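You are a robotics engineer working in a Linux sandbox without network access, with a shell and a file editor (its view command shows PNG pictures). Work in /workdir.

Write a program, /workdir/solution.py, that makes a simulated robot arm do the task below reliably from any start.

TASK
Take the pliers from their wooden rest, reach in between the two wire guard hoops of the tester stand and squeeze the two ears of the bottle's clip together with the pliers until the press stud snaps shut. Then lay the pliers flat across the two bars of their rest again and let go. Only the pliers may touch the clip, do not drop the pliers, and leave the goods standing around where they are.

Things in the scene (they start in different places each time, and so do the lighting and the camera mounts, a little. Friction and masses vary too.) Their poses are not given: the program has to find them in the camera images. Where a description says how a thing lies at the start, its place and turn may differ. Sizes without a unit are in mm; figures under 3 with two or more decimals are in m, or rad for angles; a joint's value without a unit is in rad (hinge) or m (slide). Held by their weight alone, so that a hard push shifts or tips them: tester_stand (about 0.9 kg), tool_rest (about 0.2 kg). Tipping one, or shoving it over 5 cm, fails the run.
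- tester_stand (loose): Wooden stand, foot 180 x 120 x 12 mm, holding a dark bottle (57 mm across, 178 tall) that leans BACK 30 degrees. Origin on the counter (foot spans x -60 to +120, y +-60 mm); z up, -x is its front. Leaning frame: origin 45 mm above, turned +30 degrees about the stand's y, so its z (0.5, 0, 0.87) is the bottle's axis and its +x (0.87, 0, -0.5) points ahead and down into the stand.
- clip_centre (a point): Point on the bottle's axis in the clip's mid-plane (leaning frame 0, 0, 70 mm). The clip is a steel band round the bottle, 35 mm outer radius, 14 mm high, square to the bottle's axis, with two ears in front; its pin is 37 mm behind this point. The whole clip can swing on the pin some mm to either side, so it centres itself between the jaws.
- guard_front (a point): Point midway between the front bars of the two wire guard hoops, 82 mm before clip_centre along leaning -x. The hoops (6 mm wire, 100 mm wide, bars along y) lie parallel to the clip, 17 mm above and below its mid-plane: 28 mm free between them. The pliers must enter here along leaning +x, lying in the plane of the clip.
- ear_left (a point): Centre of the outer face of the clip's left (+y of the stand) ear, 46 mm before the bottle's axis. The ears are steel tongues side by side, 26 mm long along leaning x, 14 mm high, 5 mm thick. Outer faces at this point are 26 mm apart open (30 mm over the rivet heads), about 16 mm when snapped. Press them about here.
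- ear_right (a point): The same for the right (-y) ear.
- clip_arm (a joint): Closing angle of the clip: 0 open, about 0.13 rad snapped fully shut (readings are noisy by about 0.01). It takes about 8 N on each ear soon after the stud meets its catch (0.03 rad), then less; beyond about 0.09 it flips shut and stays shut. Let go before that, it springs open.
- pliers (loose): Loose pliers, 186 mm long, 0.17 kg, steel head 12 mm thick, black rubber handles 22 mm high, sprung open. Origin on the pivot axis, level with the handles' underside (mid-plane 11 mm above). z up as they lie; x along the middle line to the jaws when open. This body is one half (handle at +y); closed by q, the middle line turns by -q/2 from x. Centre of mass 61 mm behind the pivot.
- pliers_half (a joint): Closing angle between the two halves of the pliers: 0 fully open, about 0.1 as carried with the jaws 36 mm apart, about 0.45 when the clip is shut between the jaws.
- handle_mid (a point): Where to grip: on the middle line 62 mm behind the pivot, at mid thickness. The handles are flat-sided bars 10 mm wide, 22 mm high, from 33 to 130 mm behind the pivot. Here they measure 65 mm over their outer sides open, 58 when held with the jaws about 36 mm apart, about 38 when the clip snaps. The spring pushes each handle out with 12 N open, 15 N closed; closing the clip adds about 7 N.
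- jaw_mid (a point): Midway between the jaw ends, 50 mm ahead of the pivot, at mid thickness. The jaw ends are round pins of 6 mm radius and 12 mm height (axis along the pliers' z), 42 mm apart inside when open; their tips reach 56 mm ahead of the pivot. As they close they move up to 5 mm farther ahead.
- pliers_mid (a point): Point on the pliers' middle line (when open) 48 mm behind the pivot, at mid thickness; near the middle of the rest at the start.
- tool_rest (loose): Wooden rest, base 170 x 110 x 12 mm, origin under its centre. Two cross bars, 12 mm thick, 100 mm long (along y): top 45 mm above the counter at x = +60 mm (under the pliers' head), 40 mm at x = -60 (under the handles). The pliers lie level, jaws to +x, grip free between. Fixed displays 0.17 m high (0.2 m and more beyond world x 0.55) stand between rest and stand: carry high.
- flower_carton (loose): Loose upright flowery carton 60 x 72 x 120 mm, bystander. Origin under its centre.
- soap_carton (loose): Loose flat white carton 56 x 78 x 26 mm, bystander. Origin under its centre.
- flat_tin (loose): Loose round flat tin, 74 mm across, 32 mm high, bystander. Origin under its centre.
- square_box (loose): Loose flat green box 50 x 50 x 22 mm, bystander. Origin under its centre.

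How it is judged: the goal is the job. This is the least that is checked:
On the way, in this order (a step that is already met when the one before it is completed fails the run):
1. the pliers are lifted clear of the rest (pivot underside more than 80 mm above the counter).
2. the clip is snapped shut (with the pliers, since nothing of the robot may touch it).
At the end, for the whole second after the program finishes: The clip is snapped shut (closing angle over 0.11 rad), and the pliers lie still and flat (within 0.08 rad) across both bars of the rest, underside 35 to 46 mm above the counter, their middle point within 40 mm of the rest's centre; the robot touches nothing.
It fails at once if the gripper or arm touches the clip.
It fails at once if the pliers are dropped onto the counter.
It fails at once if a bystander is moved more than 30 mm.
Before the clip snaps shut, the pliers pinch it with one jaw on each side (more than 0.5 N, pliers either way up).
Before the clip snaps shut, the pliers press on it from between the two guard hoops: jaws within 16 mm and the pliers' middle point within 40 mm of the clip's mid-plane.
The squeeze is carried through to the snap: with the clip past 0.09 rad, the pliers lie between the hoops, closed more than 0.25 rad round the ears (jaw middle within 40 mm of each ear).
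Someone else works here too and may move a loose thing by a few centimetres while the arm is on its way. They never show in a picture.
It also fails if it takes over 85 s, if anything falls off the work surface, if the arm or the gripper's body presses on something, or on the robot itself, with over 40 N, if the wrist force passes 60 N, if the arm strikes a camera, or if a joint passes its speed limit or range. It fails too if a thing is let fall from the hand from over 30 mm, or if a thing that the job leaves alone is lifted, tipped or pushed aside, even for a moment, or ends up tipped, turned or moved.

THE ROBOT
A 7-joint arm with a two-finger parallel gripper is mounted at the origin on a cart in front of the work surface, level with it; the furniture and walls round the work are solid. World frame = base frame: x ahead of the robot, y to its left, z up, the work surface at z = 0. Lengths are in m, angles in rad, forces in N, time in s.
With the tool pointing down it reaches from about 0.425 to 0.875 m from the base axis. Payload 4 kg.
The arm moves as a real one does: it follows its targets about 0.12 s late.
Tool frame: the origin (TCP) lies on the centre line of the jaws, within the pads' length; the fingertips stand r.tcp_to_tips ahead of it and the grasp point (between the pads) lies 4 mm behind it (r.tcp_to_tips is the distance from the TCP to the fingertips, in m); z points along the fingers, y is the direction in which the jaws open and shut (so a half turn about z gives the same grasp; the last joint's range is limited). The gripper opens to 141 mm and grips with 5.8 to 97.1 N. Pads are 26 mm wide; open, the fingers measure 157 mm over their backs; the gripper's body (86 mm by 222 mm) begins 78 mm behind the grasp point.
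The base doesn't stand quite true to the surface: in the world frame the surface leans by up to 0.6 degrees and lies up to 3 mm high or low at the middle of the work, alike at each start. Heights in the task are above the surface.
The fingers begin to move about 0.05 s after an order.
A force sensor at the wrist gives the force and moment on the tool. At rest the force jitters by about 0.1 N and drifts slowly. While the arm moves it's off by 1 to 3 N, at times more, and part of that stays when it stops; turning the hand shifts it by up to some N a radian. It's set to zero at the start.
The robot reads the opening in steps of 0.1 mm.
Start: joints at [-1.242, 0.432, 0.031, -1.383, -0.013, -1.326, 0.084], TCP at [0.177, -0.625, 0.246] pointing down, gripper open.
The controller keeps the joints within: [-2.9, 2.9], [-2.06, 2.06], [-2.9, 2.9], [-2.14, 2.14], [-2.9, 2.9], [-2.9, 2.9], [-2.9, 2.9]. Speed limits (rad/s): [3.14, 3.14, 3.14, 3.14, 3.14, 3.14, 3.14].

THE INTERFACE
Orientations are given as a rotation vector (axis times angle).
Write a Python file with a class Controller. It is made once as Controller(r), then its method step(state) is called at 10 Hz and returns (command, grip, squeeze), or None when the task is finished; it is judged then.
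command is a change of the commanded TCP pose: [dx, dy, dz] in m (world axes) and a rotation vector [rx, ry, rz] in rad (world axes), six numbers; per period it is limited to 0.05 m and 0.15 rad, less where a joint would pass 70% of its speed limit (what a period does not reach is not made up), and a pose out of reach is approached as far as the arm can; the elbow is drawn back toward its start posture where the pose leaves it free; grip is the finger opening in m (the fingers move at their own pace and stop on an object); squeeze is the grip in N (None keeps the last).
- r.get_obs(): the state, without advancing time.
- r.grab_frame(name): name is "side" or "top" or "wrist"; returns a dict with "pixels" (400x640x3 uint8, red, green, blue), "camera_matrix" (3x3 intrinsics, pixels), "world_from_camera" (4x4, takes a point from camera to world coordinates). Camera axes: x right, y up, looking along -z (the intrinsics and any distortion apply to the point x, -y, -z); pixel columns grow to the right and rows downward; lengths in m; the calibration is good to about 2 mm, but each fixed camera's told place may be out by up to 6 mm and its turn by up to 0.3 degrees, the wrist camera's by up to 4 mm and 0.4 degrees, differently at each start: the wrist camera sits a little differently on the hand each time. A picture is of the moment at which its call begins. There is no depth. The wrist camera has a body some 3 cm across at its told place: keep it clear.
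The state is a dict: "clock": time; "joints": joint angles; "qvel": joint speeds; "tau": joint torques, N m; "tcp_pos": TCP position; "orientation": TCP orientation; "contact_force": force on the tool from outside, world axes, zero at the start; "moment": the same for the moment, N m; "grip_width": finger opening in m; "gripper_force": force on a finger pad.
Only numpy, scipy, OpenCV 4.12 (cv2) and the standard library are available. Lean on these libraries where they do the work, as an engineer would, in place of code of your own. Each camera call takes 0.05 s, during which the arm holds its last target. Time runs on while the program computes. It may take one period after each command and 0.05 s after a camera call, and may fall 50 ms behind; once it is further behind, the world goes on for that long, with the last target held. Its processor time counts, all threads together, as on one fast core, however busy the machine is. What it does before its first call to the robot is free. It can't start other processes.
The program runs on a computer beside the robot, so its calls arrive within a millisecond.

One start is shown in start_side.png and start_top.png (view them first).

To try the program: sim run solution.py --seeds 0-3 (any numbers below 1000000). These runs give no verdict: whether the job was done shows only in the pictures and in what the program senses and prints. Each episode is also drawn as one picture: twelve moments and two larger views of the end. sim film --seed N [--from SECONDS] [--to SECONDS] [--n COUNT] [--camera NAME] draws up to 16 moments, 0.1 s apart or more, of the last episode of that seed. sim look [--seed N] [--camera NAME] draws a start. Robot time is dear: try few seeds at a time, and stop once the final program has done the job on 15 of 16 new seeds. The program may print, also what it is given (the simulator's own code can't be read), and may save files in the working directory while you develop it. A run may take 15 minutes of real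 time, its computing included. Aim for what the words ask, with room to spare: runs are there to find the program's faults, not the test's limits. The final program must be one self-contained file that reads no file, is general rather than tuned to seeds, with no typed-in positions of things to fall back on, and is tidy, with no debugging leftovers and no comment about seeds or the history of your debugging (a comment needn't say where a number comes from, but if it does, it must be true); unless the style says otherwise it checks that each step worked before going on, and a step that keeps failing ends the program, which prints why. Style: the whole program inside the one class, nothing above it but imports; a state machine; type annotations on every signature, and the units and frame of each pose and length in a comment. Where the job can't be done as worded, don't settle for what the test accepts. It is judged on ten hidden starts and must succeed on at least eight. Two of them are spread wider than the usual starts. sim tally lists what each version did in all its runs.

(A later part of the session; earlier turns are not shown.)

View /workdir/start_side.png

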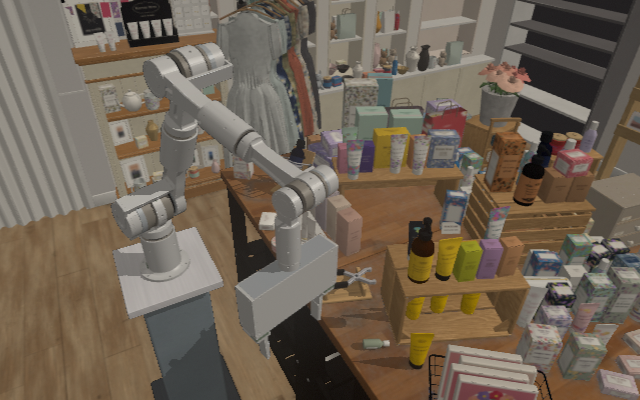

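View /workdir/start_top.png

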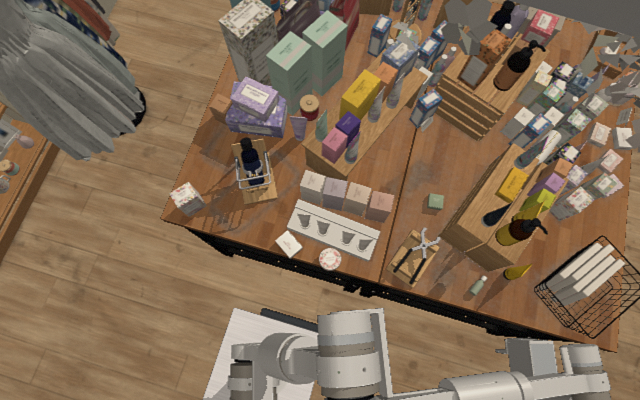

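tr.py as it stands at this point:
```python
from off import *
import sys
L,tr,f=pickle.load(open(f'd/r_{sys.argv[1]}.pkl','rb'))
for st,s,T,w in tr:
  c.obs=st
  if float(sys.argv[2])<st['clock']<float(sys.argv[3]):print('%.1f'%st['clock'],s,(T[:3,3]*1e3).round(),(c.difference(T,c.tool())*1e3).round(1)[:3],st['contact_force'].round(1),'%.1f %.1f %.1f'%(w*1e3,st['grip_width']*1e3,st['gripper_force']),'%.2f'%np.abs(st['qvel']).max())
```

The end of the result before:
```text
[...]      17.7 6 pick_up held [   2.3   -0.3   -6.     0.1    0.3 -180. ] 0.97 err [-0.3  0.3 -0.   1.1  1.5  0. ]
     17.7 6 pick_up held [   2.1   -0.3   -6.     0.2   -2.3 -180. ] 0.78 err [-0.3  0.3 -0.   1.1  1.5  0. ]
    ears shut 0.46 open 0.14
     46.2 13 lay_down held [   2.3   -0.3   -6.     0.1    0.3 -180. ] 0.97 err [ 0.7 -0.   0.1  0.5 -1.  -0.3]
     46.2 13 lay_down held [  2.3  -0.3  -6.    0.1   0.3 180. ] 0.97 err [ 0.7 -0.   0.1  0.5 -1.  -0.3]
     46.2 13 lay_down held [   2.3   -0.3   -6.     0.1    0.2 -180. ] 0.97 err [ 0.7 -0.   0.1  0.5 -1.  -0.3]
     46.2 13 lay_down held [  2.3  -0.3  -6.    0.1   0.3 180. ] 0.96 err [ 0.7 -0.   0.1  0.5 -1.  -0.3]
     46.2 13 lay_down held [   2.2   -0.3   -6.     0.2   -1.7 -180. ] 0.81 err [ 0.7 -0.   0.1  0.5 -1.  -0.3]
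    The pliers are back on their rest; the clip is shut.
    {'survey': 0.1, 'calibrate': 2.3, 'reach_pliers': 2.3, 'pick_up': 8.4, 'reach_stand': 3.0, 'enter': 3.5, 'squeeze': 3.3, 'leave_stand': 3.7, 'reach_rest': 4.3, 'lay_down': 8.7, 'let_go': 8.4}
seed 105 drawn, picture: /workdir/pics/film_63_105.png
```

```bash
cd /workdir; python3 tr.py 92703289 14.6 17
```

```text
14.7 pick_up [ 471. -369.   50.] [-0.1  0.1 -0.1] [-0.6  0.  -0. ] 70.0 72.4 0.0 0.01
14.8 pick_up [ 471. -369.   50.] [-0.1  0.1 -0.1] [-0.5  0.1 -0.1] 69.7 70.1 0.0 0.01
14.9 pick_up [ 471. -369.   50.] [ 0.1 -0.  -0.1] [-0.7 -0.1  0.1] 68.9 69.3 0.0 0.01
15.0 pick_up [ 471. -368.   50.] [ 0.4 -0.2 -0.1] [-0.4  0.1 -0. ] 67.5 68.0 0.0 0.01
15.1 pick_up [ 470. -368.   50.] [ 0.9 -0.5 -0.1] [-0.5  0.2 -0.2] 65.9 66.7 10.3 0.03
15.2 pick_up [ 469. -368.   50.] [ 1.4 -0.6 -0.1] [-0.6  0.3 -0. ] 64.0 65.1 10.5 0.01
15.3 pick_up [ 469. -368.   50.] [ 1.7 -0.9 -0.2] [-0.3  0.6  4.3] 62.1 63.2 11.9 0.01
15.4 pick_up [ 468. -367.   50.] [ 1.9 -0.9 -0.2] [-0.2  0.3  8.4] 60.5 61.4 13.7 0.01
15.5 pick_up [ 468. -367.   50.] [ 1.8 -0.9 -0.2] [0.  0.3 7.8] 59.1 60.1 14.2 0.01
15.6 pick_up [ 468. -367.   50.] [ 1.8 -0.8 -0.2] [0.  0.3 8.1] 58.3 59.0 15.1 0.01
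15.7 pick_up [ 468. -367.   50.] [ 1.7 -0.7 -0.2] [0.1 0.4 8. ] 58.0 58.5 15.3 0.01
15.8 pick_up [ 468. -367.   50.] [ 1.7 -0.7 -0.2] [-0.1  0.2  8.2] 58.0 58.3 15.6 0.00
15.9 pick_up [ 468. -367.   50.] [ 1.7 -0.7 -0.2] [0.1 0.2 7.9] 58.0 58.3 15.3 0.01
16.0 pick_up [ 468. -367.   50.] [ 1.7 -0.7 -0.2] [-0.1  0.6  7.6] 58.0 58.3 15.4 0.01
16.1 pick_up [ 468. -367.   50.] [ 1.7 -0.7 -0.9] [0.  0.4 7.3] 58.0 58.3 15.3 0.00
16.2 pick_up [ 468. -367.   52.] [ 1.6 -0.6 -2.9] [-0.1 -0.4  2.5] 58.0 58.3 13.1 0.01
16.3 pick_up [ 468. -367.   55.] [ 0.8 -0.2 -4.7] [-0.5  0.1 -2.9] 58.0 58.3 12.4 0.07
16.4 pick_up [ 468. -367.   57.] [-0.6  0.2 -4.4] [-0.4 -0.  -1.8] 58.0 58.3 12.4 0.05
16.5 pick_up [ 468. -367.   58.] [-1.3  0.6 -3. ] [-0.4  0.1 -1.9] 58.0 58.3 12.4 0.03
16.6 pick_up [ 467. -367.   60.] [-1.1  0.7 -3.6] [-0.6  0.2 -2.5] 58.0 58.3 12.4 0.04
16.7 pick_up [ 465. -366.   65.] [ 0.6  0.  -6.5] [-0.5  0.4 -3.2] 58.0 58.3 12.4 0.07
16.8 pick_up [ 462. -365.   74.] [ 2.2 -0.8 -9.3] [-0.1  0.2 -2.2] 58.0 58.3 12.4 0.13
16.9 pick_up [ 459. -363.   85.] [  3.4  -1.5 -11.3] [ 0.1 -0.1 -2.1] 58.0 58.3 12.4 0.17
```

```bash
cd /workdir; sim run solution.py --seeds 200-215 | sed 's/(forces.*limit)//' | grep -v printed:
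```

```text
seed 200: ran (54.51 s, 4.06 s of it while the program computed)
  peaks : {'wrist_N': 8.81, 'joint_speed': 0.19}
    The pliers are back on their rest; the clip is shut.
seed 201: ran (56.05 s, 4.0 s of it while the program computed)
  peaks : {'wrist_N': 8.79, 'joint_speed': 0.18}
    The pliers are back on their rest; the clip is shut.
seed 202: ran (55.16 s, 3.81 s of it while the program computed)
  peaks : {'wrist_N': 8.33, 'joint_speed': 0.19}
    The pliers are back on their rest; the clip is shut.
seed 203: ran (54.88 s, 3.73 s of it while the program computed)
  peaks : {'wrist_N': 8.88, 'joint_speed': 0.21}
    The pliers are back on their rest; the clip is shut.
seed 204: ran (54.78 s, 3.33 s of it while the program computed)
  peaks : {'wrist_N': 10.18, 'joint_speed': 0.19}
    The pliers are back on their rest; the clip is shut.
seed 205: ran (54.48 s, 3.73 s of it while the program computed)
  peaks : {'wrist_N': 7.91, 'joint_speed': 0.18}
    The pliers are back on their rest; the clip is shut.
seed 206: ran (54.32 s, 3.57 s of it while the program computed)
  peaks : {'wrist_N': 6.41, 'joint_speed': 0.22}
    The pliers are back on their rest; the clip is shut.
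seed 207: ran (54.48 s, 3.73 s of it while the program computed)
  peaks : {'wrist_N': 8.18, 'joint_speed': 0.18}
    The pliers are back on their rest; the clip is shut.
seed 208: ran (54.47 s, 3.92 s of it while the program computed)
  peaks : {'wrist_N': 8.75, 'joint_speed': 0.19}
    The pliers are back on their rest; the clip is shut.
seed 209: ran (55.06 s, 3.91 s of it while the program computed)
  peaks : {'wrist_N': 7.37, 'joint_speed': 0.24}
    The pliers are back on their rest; the clip is shut.
seed 210: ran (55.43 s, 3.67 s of it while the program computed)
  peaks : {'wrist_N': 8.86, 'joint_speed': 0.19}
    The pliers are back on their rest; the clip is shut.
seed 211: ran (55.04 s, 3.69 s of it while the program computed)
  peaks : {'wrist_N': 7.57, 'joint_speed': 0.2}
    The pliers are back on their rest; the clip is shut.
seed 212: ran (54.87 s, 3.82 s of it while the program computed)
  peaks : {'wrist_N': 7.95, 'joint_speed': 0.18}
    The pliers are back on their rest; the clip is shut.
seed 213: ran (55.56 s, 4.01 s of it while the program computed)
  peaks : {'wrist_N': 7.88, 'joint_speed': 0.23}
    The pliers are back on their rest; the clip is shut.
seed 214: ran (54.72 s, 3.77 s of it while the program computed)
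  peaks : {'wrist_N': 10.19, 'joint_speed': 0.19}
    The pliers are back on their rest; the clip is shut.
seed 215: ran (54.8 s, 3.55 s of it while the program computed)
  peaks : {'wrist_N': 7.43, 'joint_speed': 0.18}
    The pliers are back on their rest; the clip is shut.
seed 200 drawn, picture: /workdir/pics/film_79_200.png
seed 201 drawn, picture: /workdir/pics/film_79_201.png
seed 202 drawn, picture: /workdir/pics/film_79_202.png
seed 203 drawn, picture: /workdir/pics/film_79_203.png
seed 204 drawn, picture: /workdir/pics/film_79_204.png
seed 205 drawn, picture: /workdir/pics/film_79_205.png
seed 206 drawn, picture: /workdir/pics/film_79_206.png
seed 207 drawn, picture: /workdir/pics/film_79_207.png
seed 208 drawn, picture: /workdir/pics/film_79_208.png
seed 209 drawn, picture: /workdir/pics/film_79_209.png
seed 210 drawn, picture: /workdir/pics/film_79_210.png
seed 211 drawn, picture: /workdir/pics/film_79_211.png
seed 212 drawn, picture: /workdir/pics/film_79_212.png
seed 213 drawn, picture: /workdir/pics/film_79_213.png
seed 214 drawn, picture: /workdir/pics/film_79_214.png
seed 215 drawn, picture: /workdir/pics/film_79_215.png
16 run
```

```bash
cd /workdir; rm -f l1 l2; for s in $(seq 200 215); do sim film --seed $s --from 34.4 --to 36.2 --n 4 --camera wrist | awk '{print $2}' >> l1; sim film --seed $s --from 0 --to 54 --n 2 --camera top | awk '{print $2}' >> l2; done; python3 -c "
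import cv2,numpy as np
A=[cv2.imread(l.strip()) for l in open('l1')];B=[cv2.imread(l.strip()) for l in open('l2')];print(A[0].shape,B[0].shape)
g=lambda I,n:np.vstack([np.hstack(I[i:i+n]) for i in range(0,16,n)])
cv2.imwrite('a.png',g([cv2.imread(f'pics/film_79_{s}.png')[690:1010,130:490] for s in range(200,216)],4))
cv2.imwrite('b.png',g([cv2.resize(a,None,fx=.4,fy=.4) for a in A],4))
I=[]
for b in B:
  w=b.shape[1]//2;k=w/640;I.append(cv2.addWeighted(b[:,:w],.5,b[:,w:],.5,0)[int(90*k):int(310*k),int(130*k):int(500*k)])
cv2.imwrite('c.png',cv2.resize(g(I,4),None,fx=1.4,fy=1.4))
"; sim tally | tail -20
```

View /workdir/a.png

View /workdir/b.png

View /workdir/c.png

```text
(900, 1200, 3) (450, 1200, 3)
versions 1-8: 36 runs
version 9, probe.py: 1 runs, on seeds 3; peak wrist force 4 N, highest fall 0 mm, largest shift of a thing to be left alone 0 mm
version 10, dev.py: 4 runs, on seeds 1-4; peak wrist force 10 N, highest fall 0 mm, largest shift of a thing to be left alone 0 mm
version 11, dev.py: 6 runs, on seeds 5-10; peak wrist force 10 N, highest fall 0 mm, largest shift of a thing to be left alone 0 mm
version 12, f1.py: 1 runs, on seeds 8; peak wrist force 4 N, highest fall 0 mm, largest shift of a thing to be left alone 0 mm
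version 13, f2.py: 1 runs, on seeds 8; peak wrist force 6 N, highest fall 0 mm, largest shift of a thing to be left alone 0 mm
version 14, f3.py: 1 runs, on seeds 8; peak wrist force 21 N, highest fall 2 mm, largest shift of a thing to be left alone 0 mm
version 15, f1.py: 1 runs, on seeds 8; peak wrist force 6 N, highest fall 0 mm, largest shift of a thing to be left alone 0 mm
version 16, solution.py: 8 runs, on seeds 100-107; peak wrist force 12 N, highest fall 0 mm, largest shift of a thing to be left alone 0 mm
version 17, dev.py: 1 runs, on seeds 105; peak wrist force 12 N, highest fall 0 mm, largest shift of a thing to be left alone 0 mm
version 18, dev.py: 2 runs, on seeds 0,105; peak wrist force 7 N, highest fall 0 mm, largest shift of a thing to be left alone 0 mm
version 19, dev.py: 1 runs, on seeds 105; peak wrist force 9 N, highest fall 0 mm, largest shift of a thing to be left alone 0 mm
version 20, solution.py as it stands: 16 runs, on seeds 200-215; peak wrist force 10 N, highest fall 0 mm, largest shift of a thing to be left alone 0 mm
```

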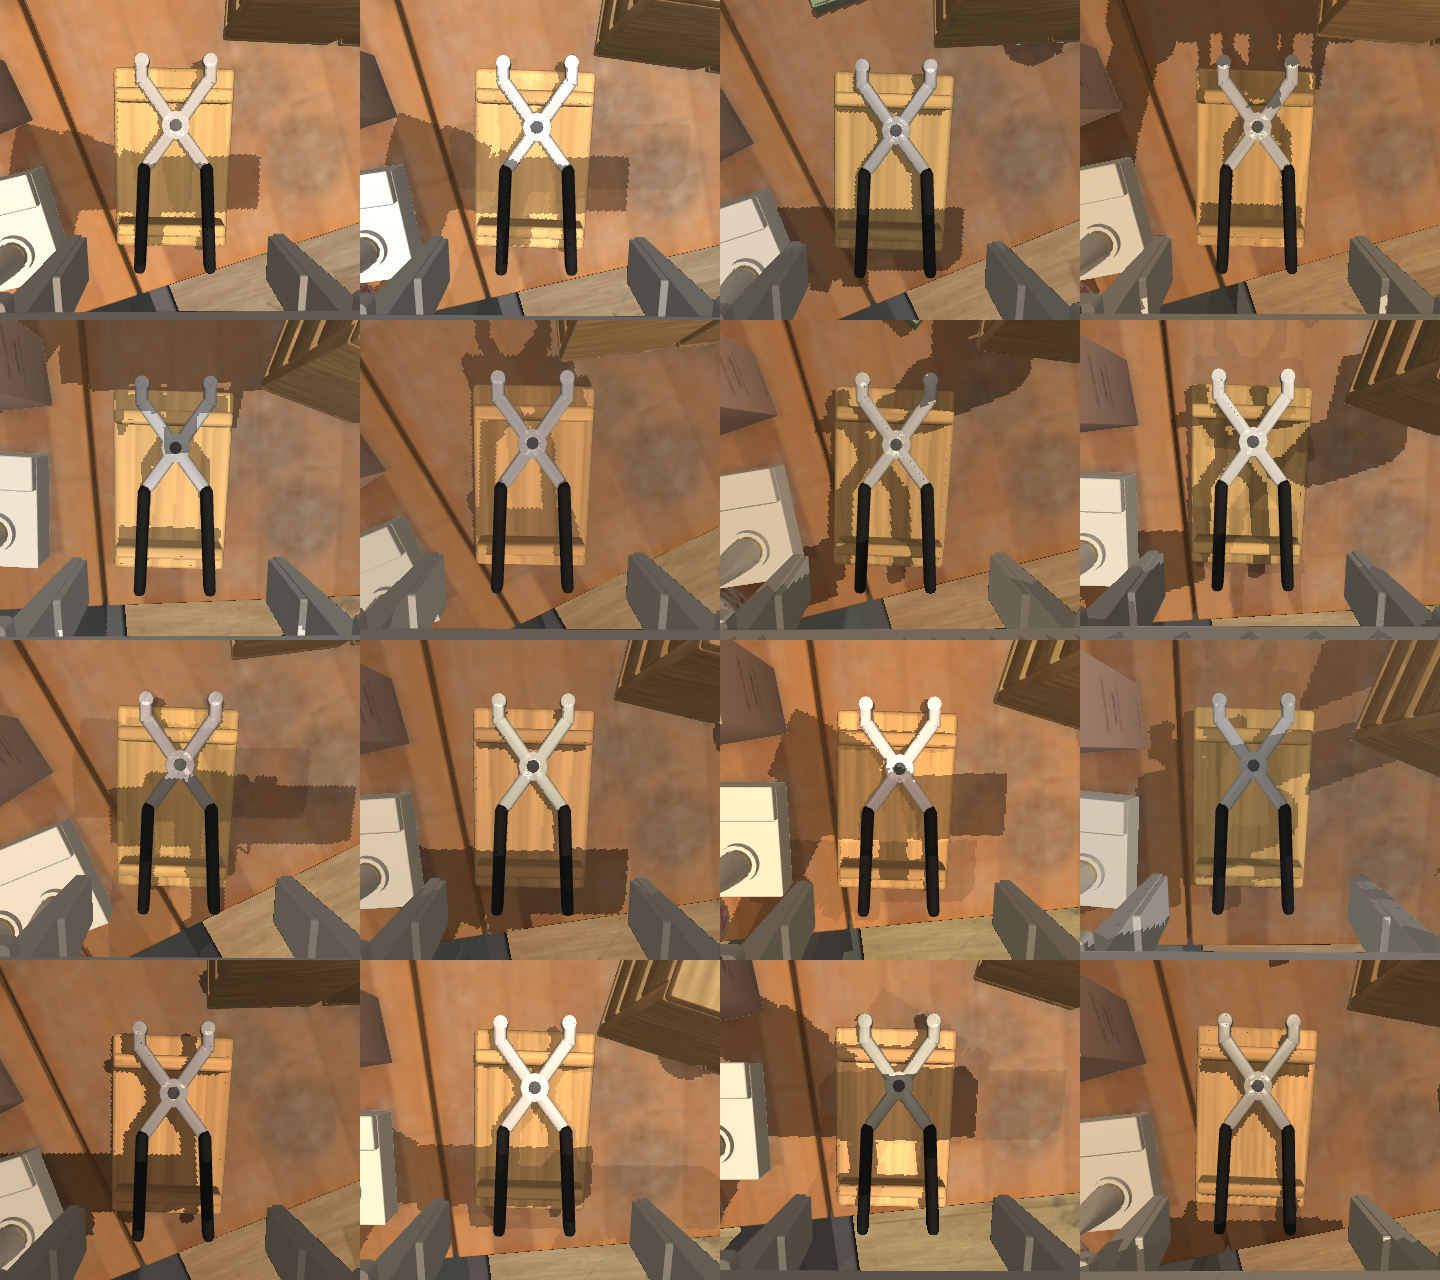

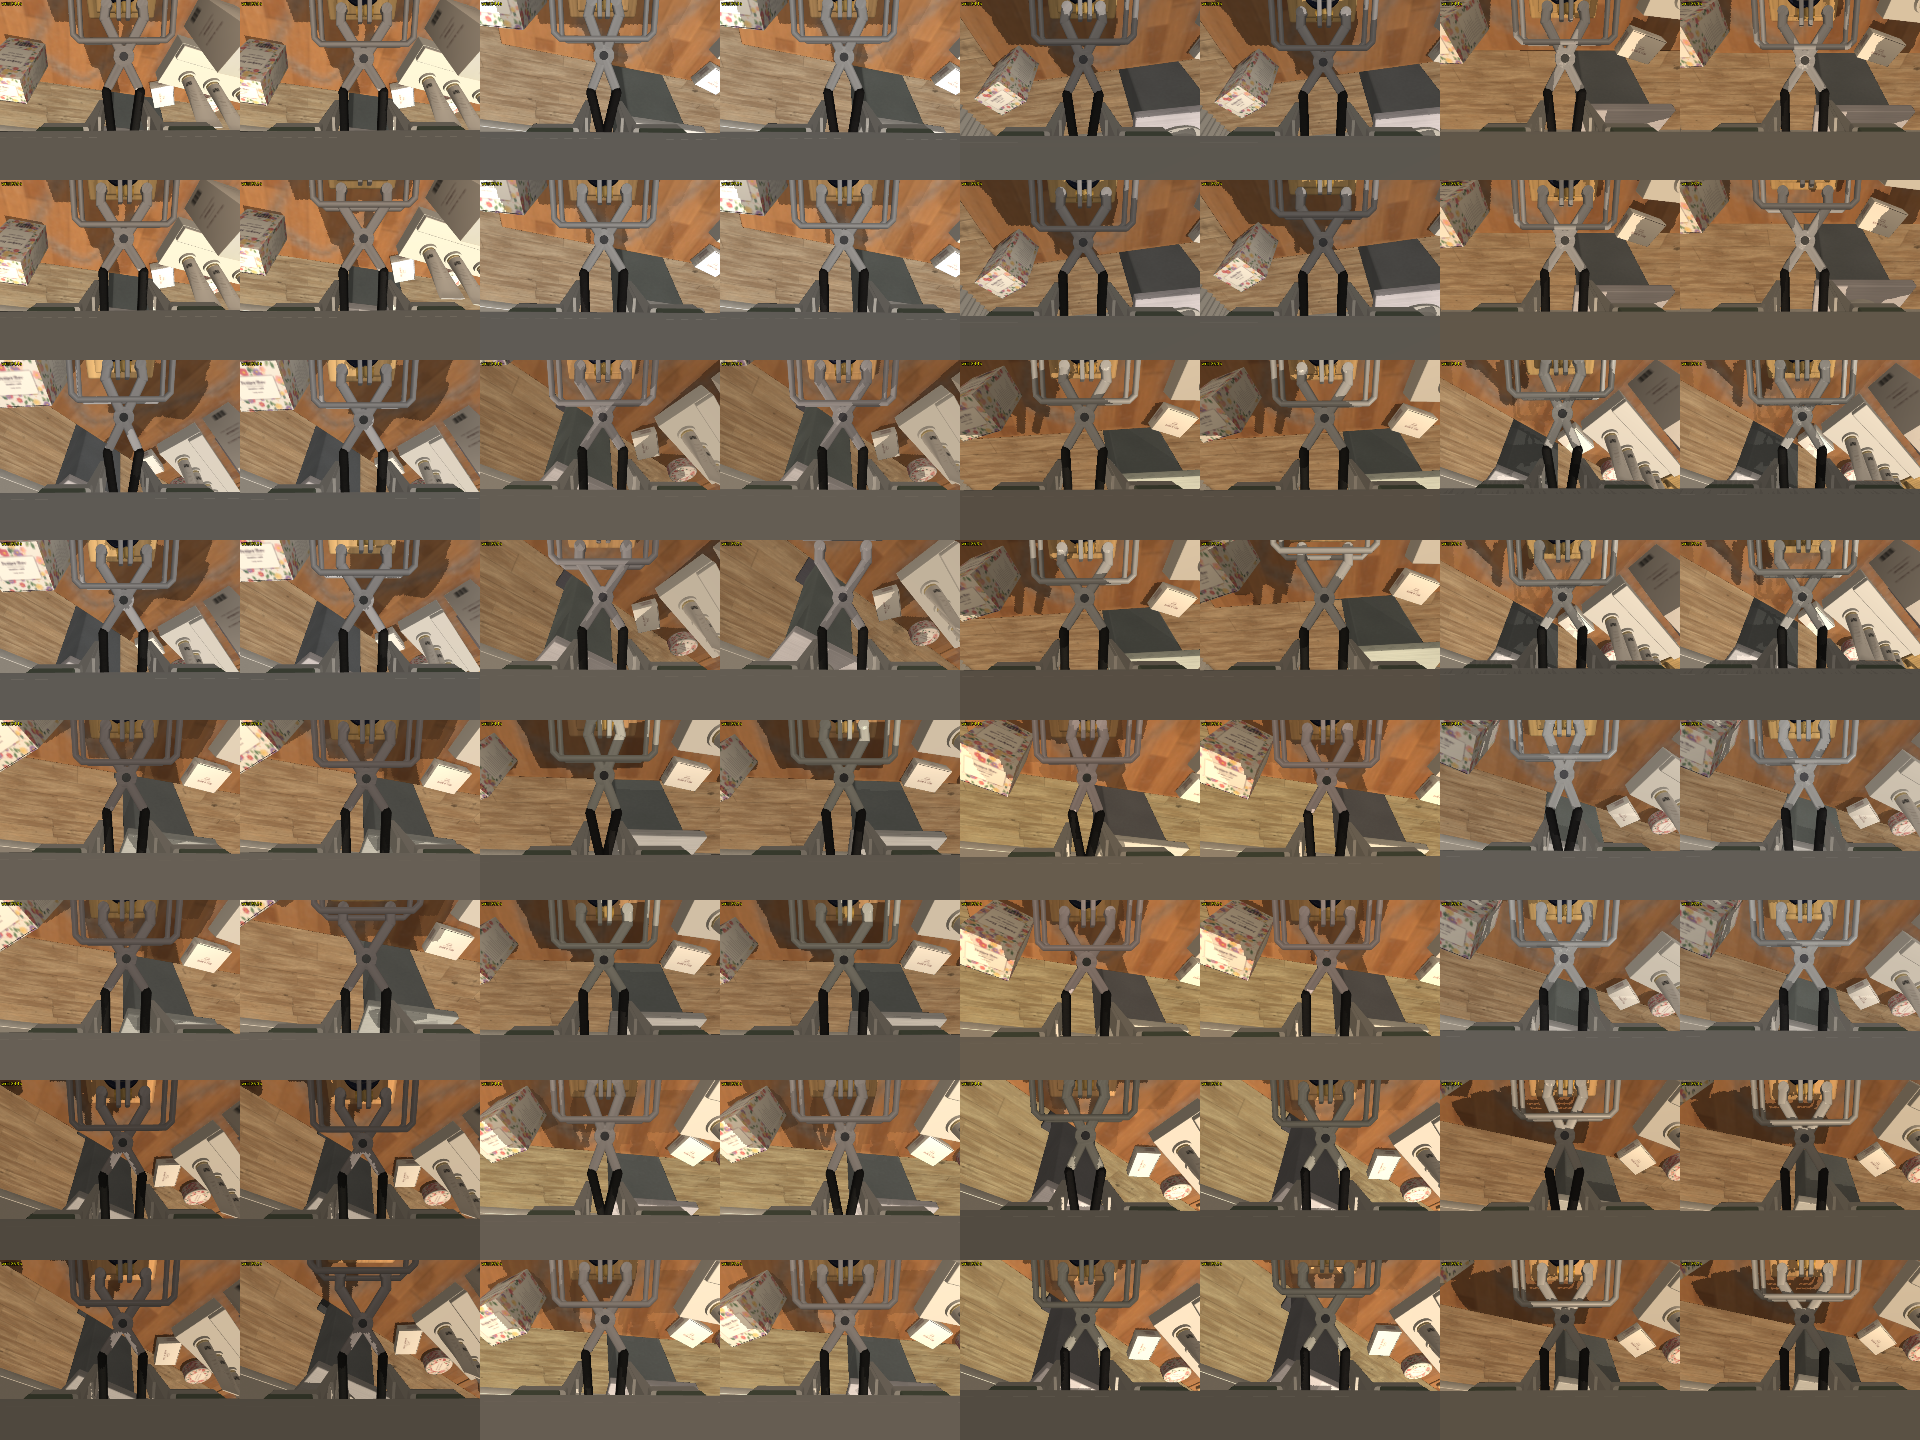

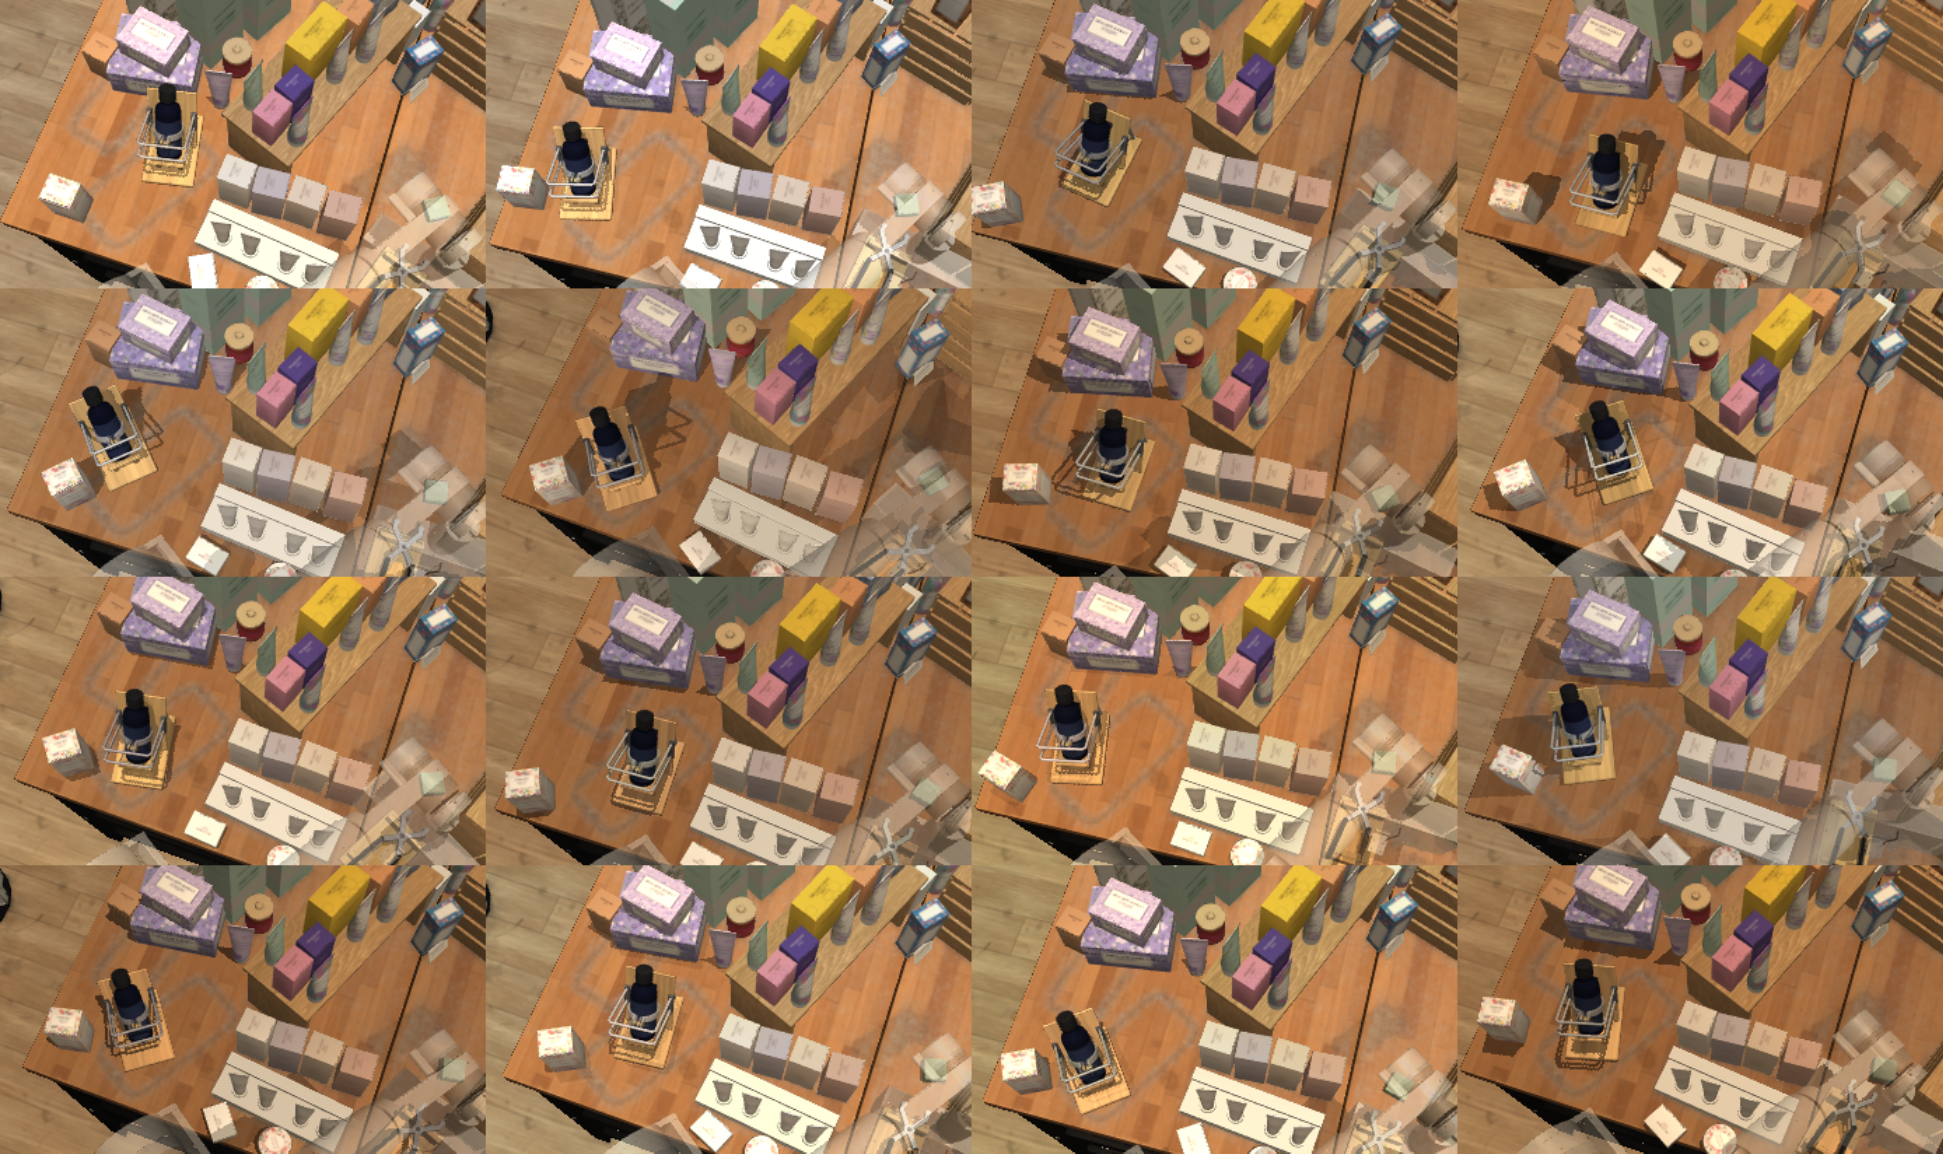

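```bash
cd /workdir; python3 -c "
import ast
t=ast.parse(open('solution.py').read());print({type(n).__name__ for n in t.body})
print([f.name for f in ast.walk(t) if isinstance(f,ast.FunctionDef) and (f.returns is None or any(a.annotation is None and a.arg!='self' for a in f.args.args))])"; grep -nE "seed|pickle|open\(|print\(" solution.py; rm -rf d __pycache__ l1 l2 o.txt {a,b,c}.png {base,vision,head,ctl,dbg,probe,fake}.txt {p0,p1,u,m,v,off,t1,t2,t3,show,tr,hm,ed,replay,probe,dev,f1,f2,f3}.py; ls
```

```text
{'ClassDef', 'Import', 'ImportFrom'}
[]
97:            print(f"Giving up in {self.state}: {why}.")
99:        print(f"{self.state}: {why}; trying again.")
262:        print("The pliers are back on their rest;", "the clip is shut." if self.snapped else "the clip is NOT shut.")
pics
solution.py
start_side.png
start_top.png
```

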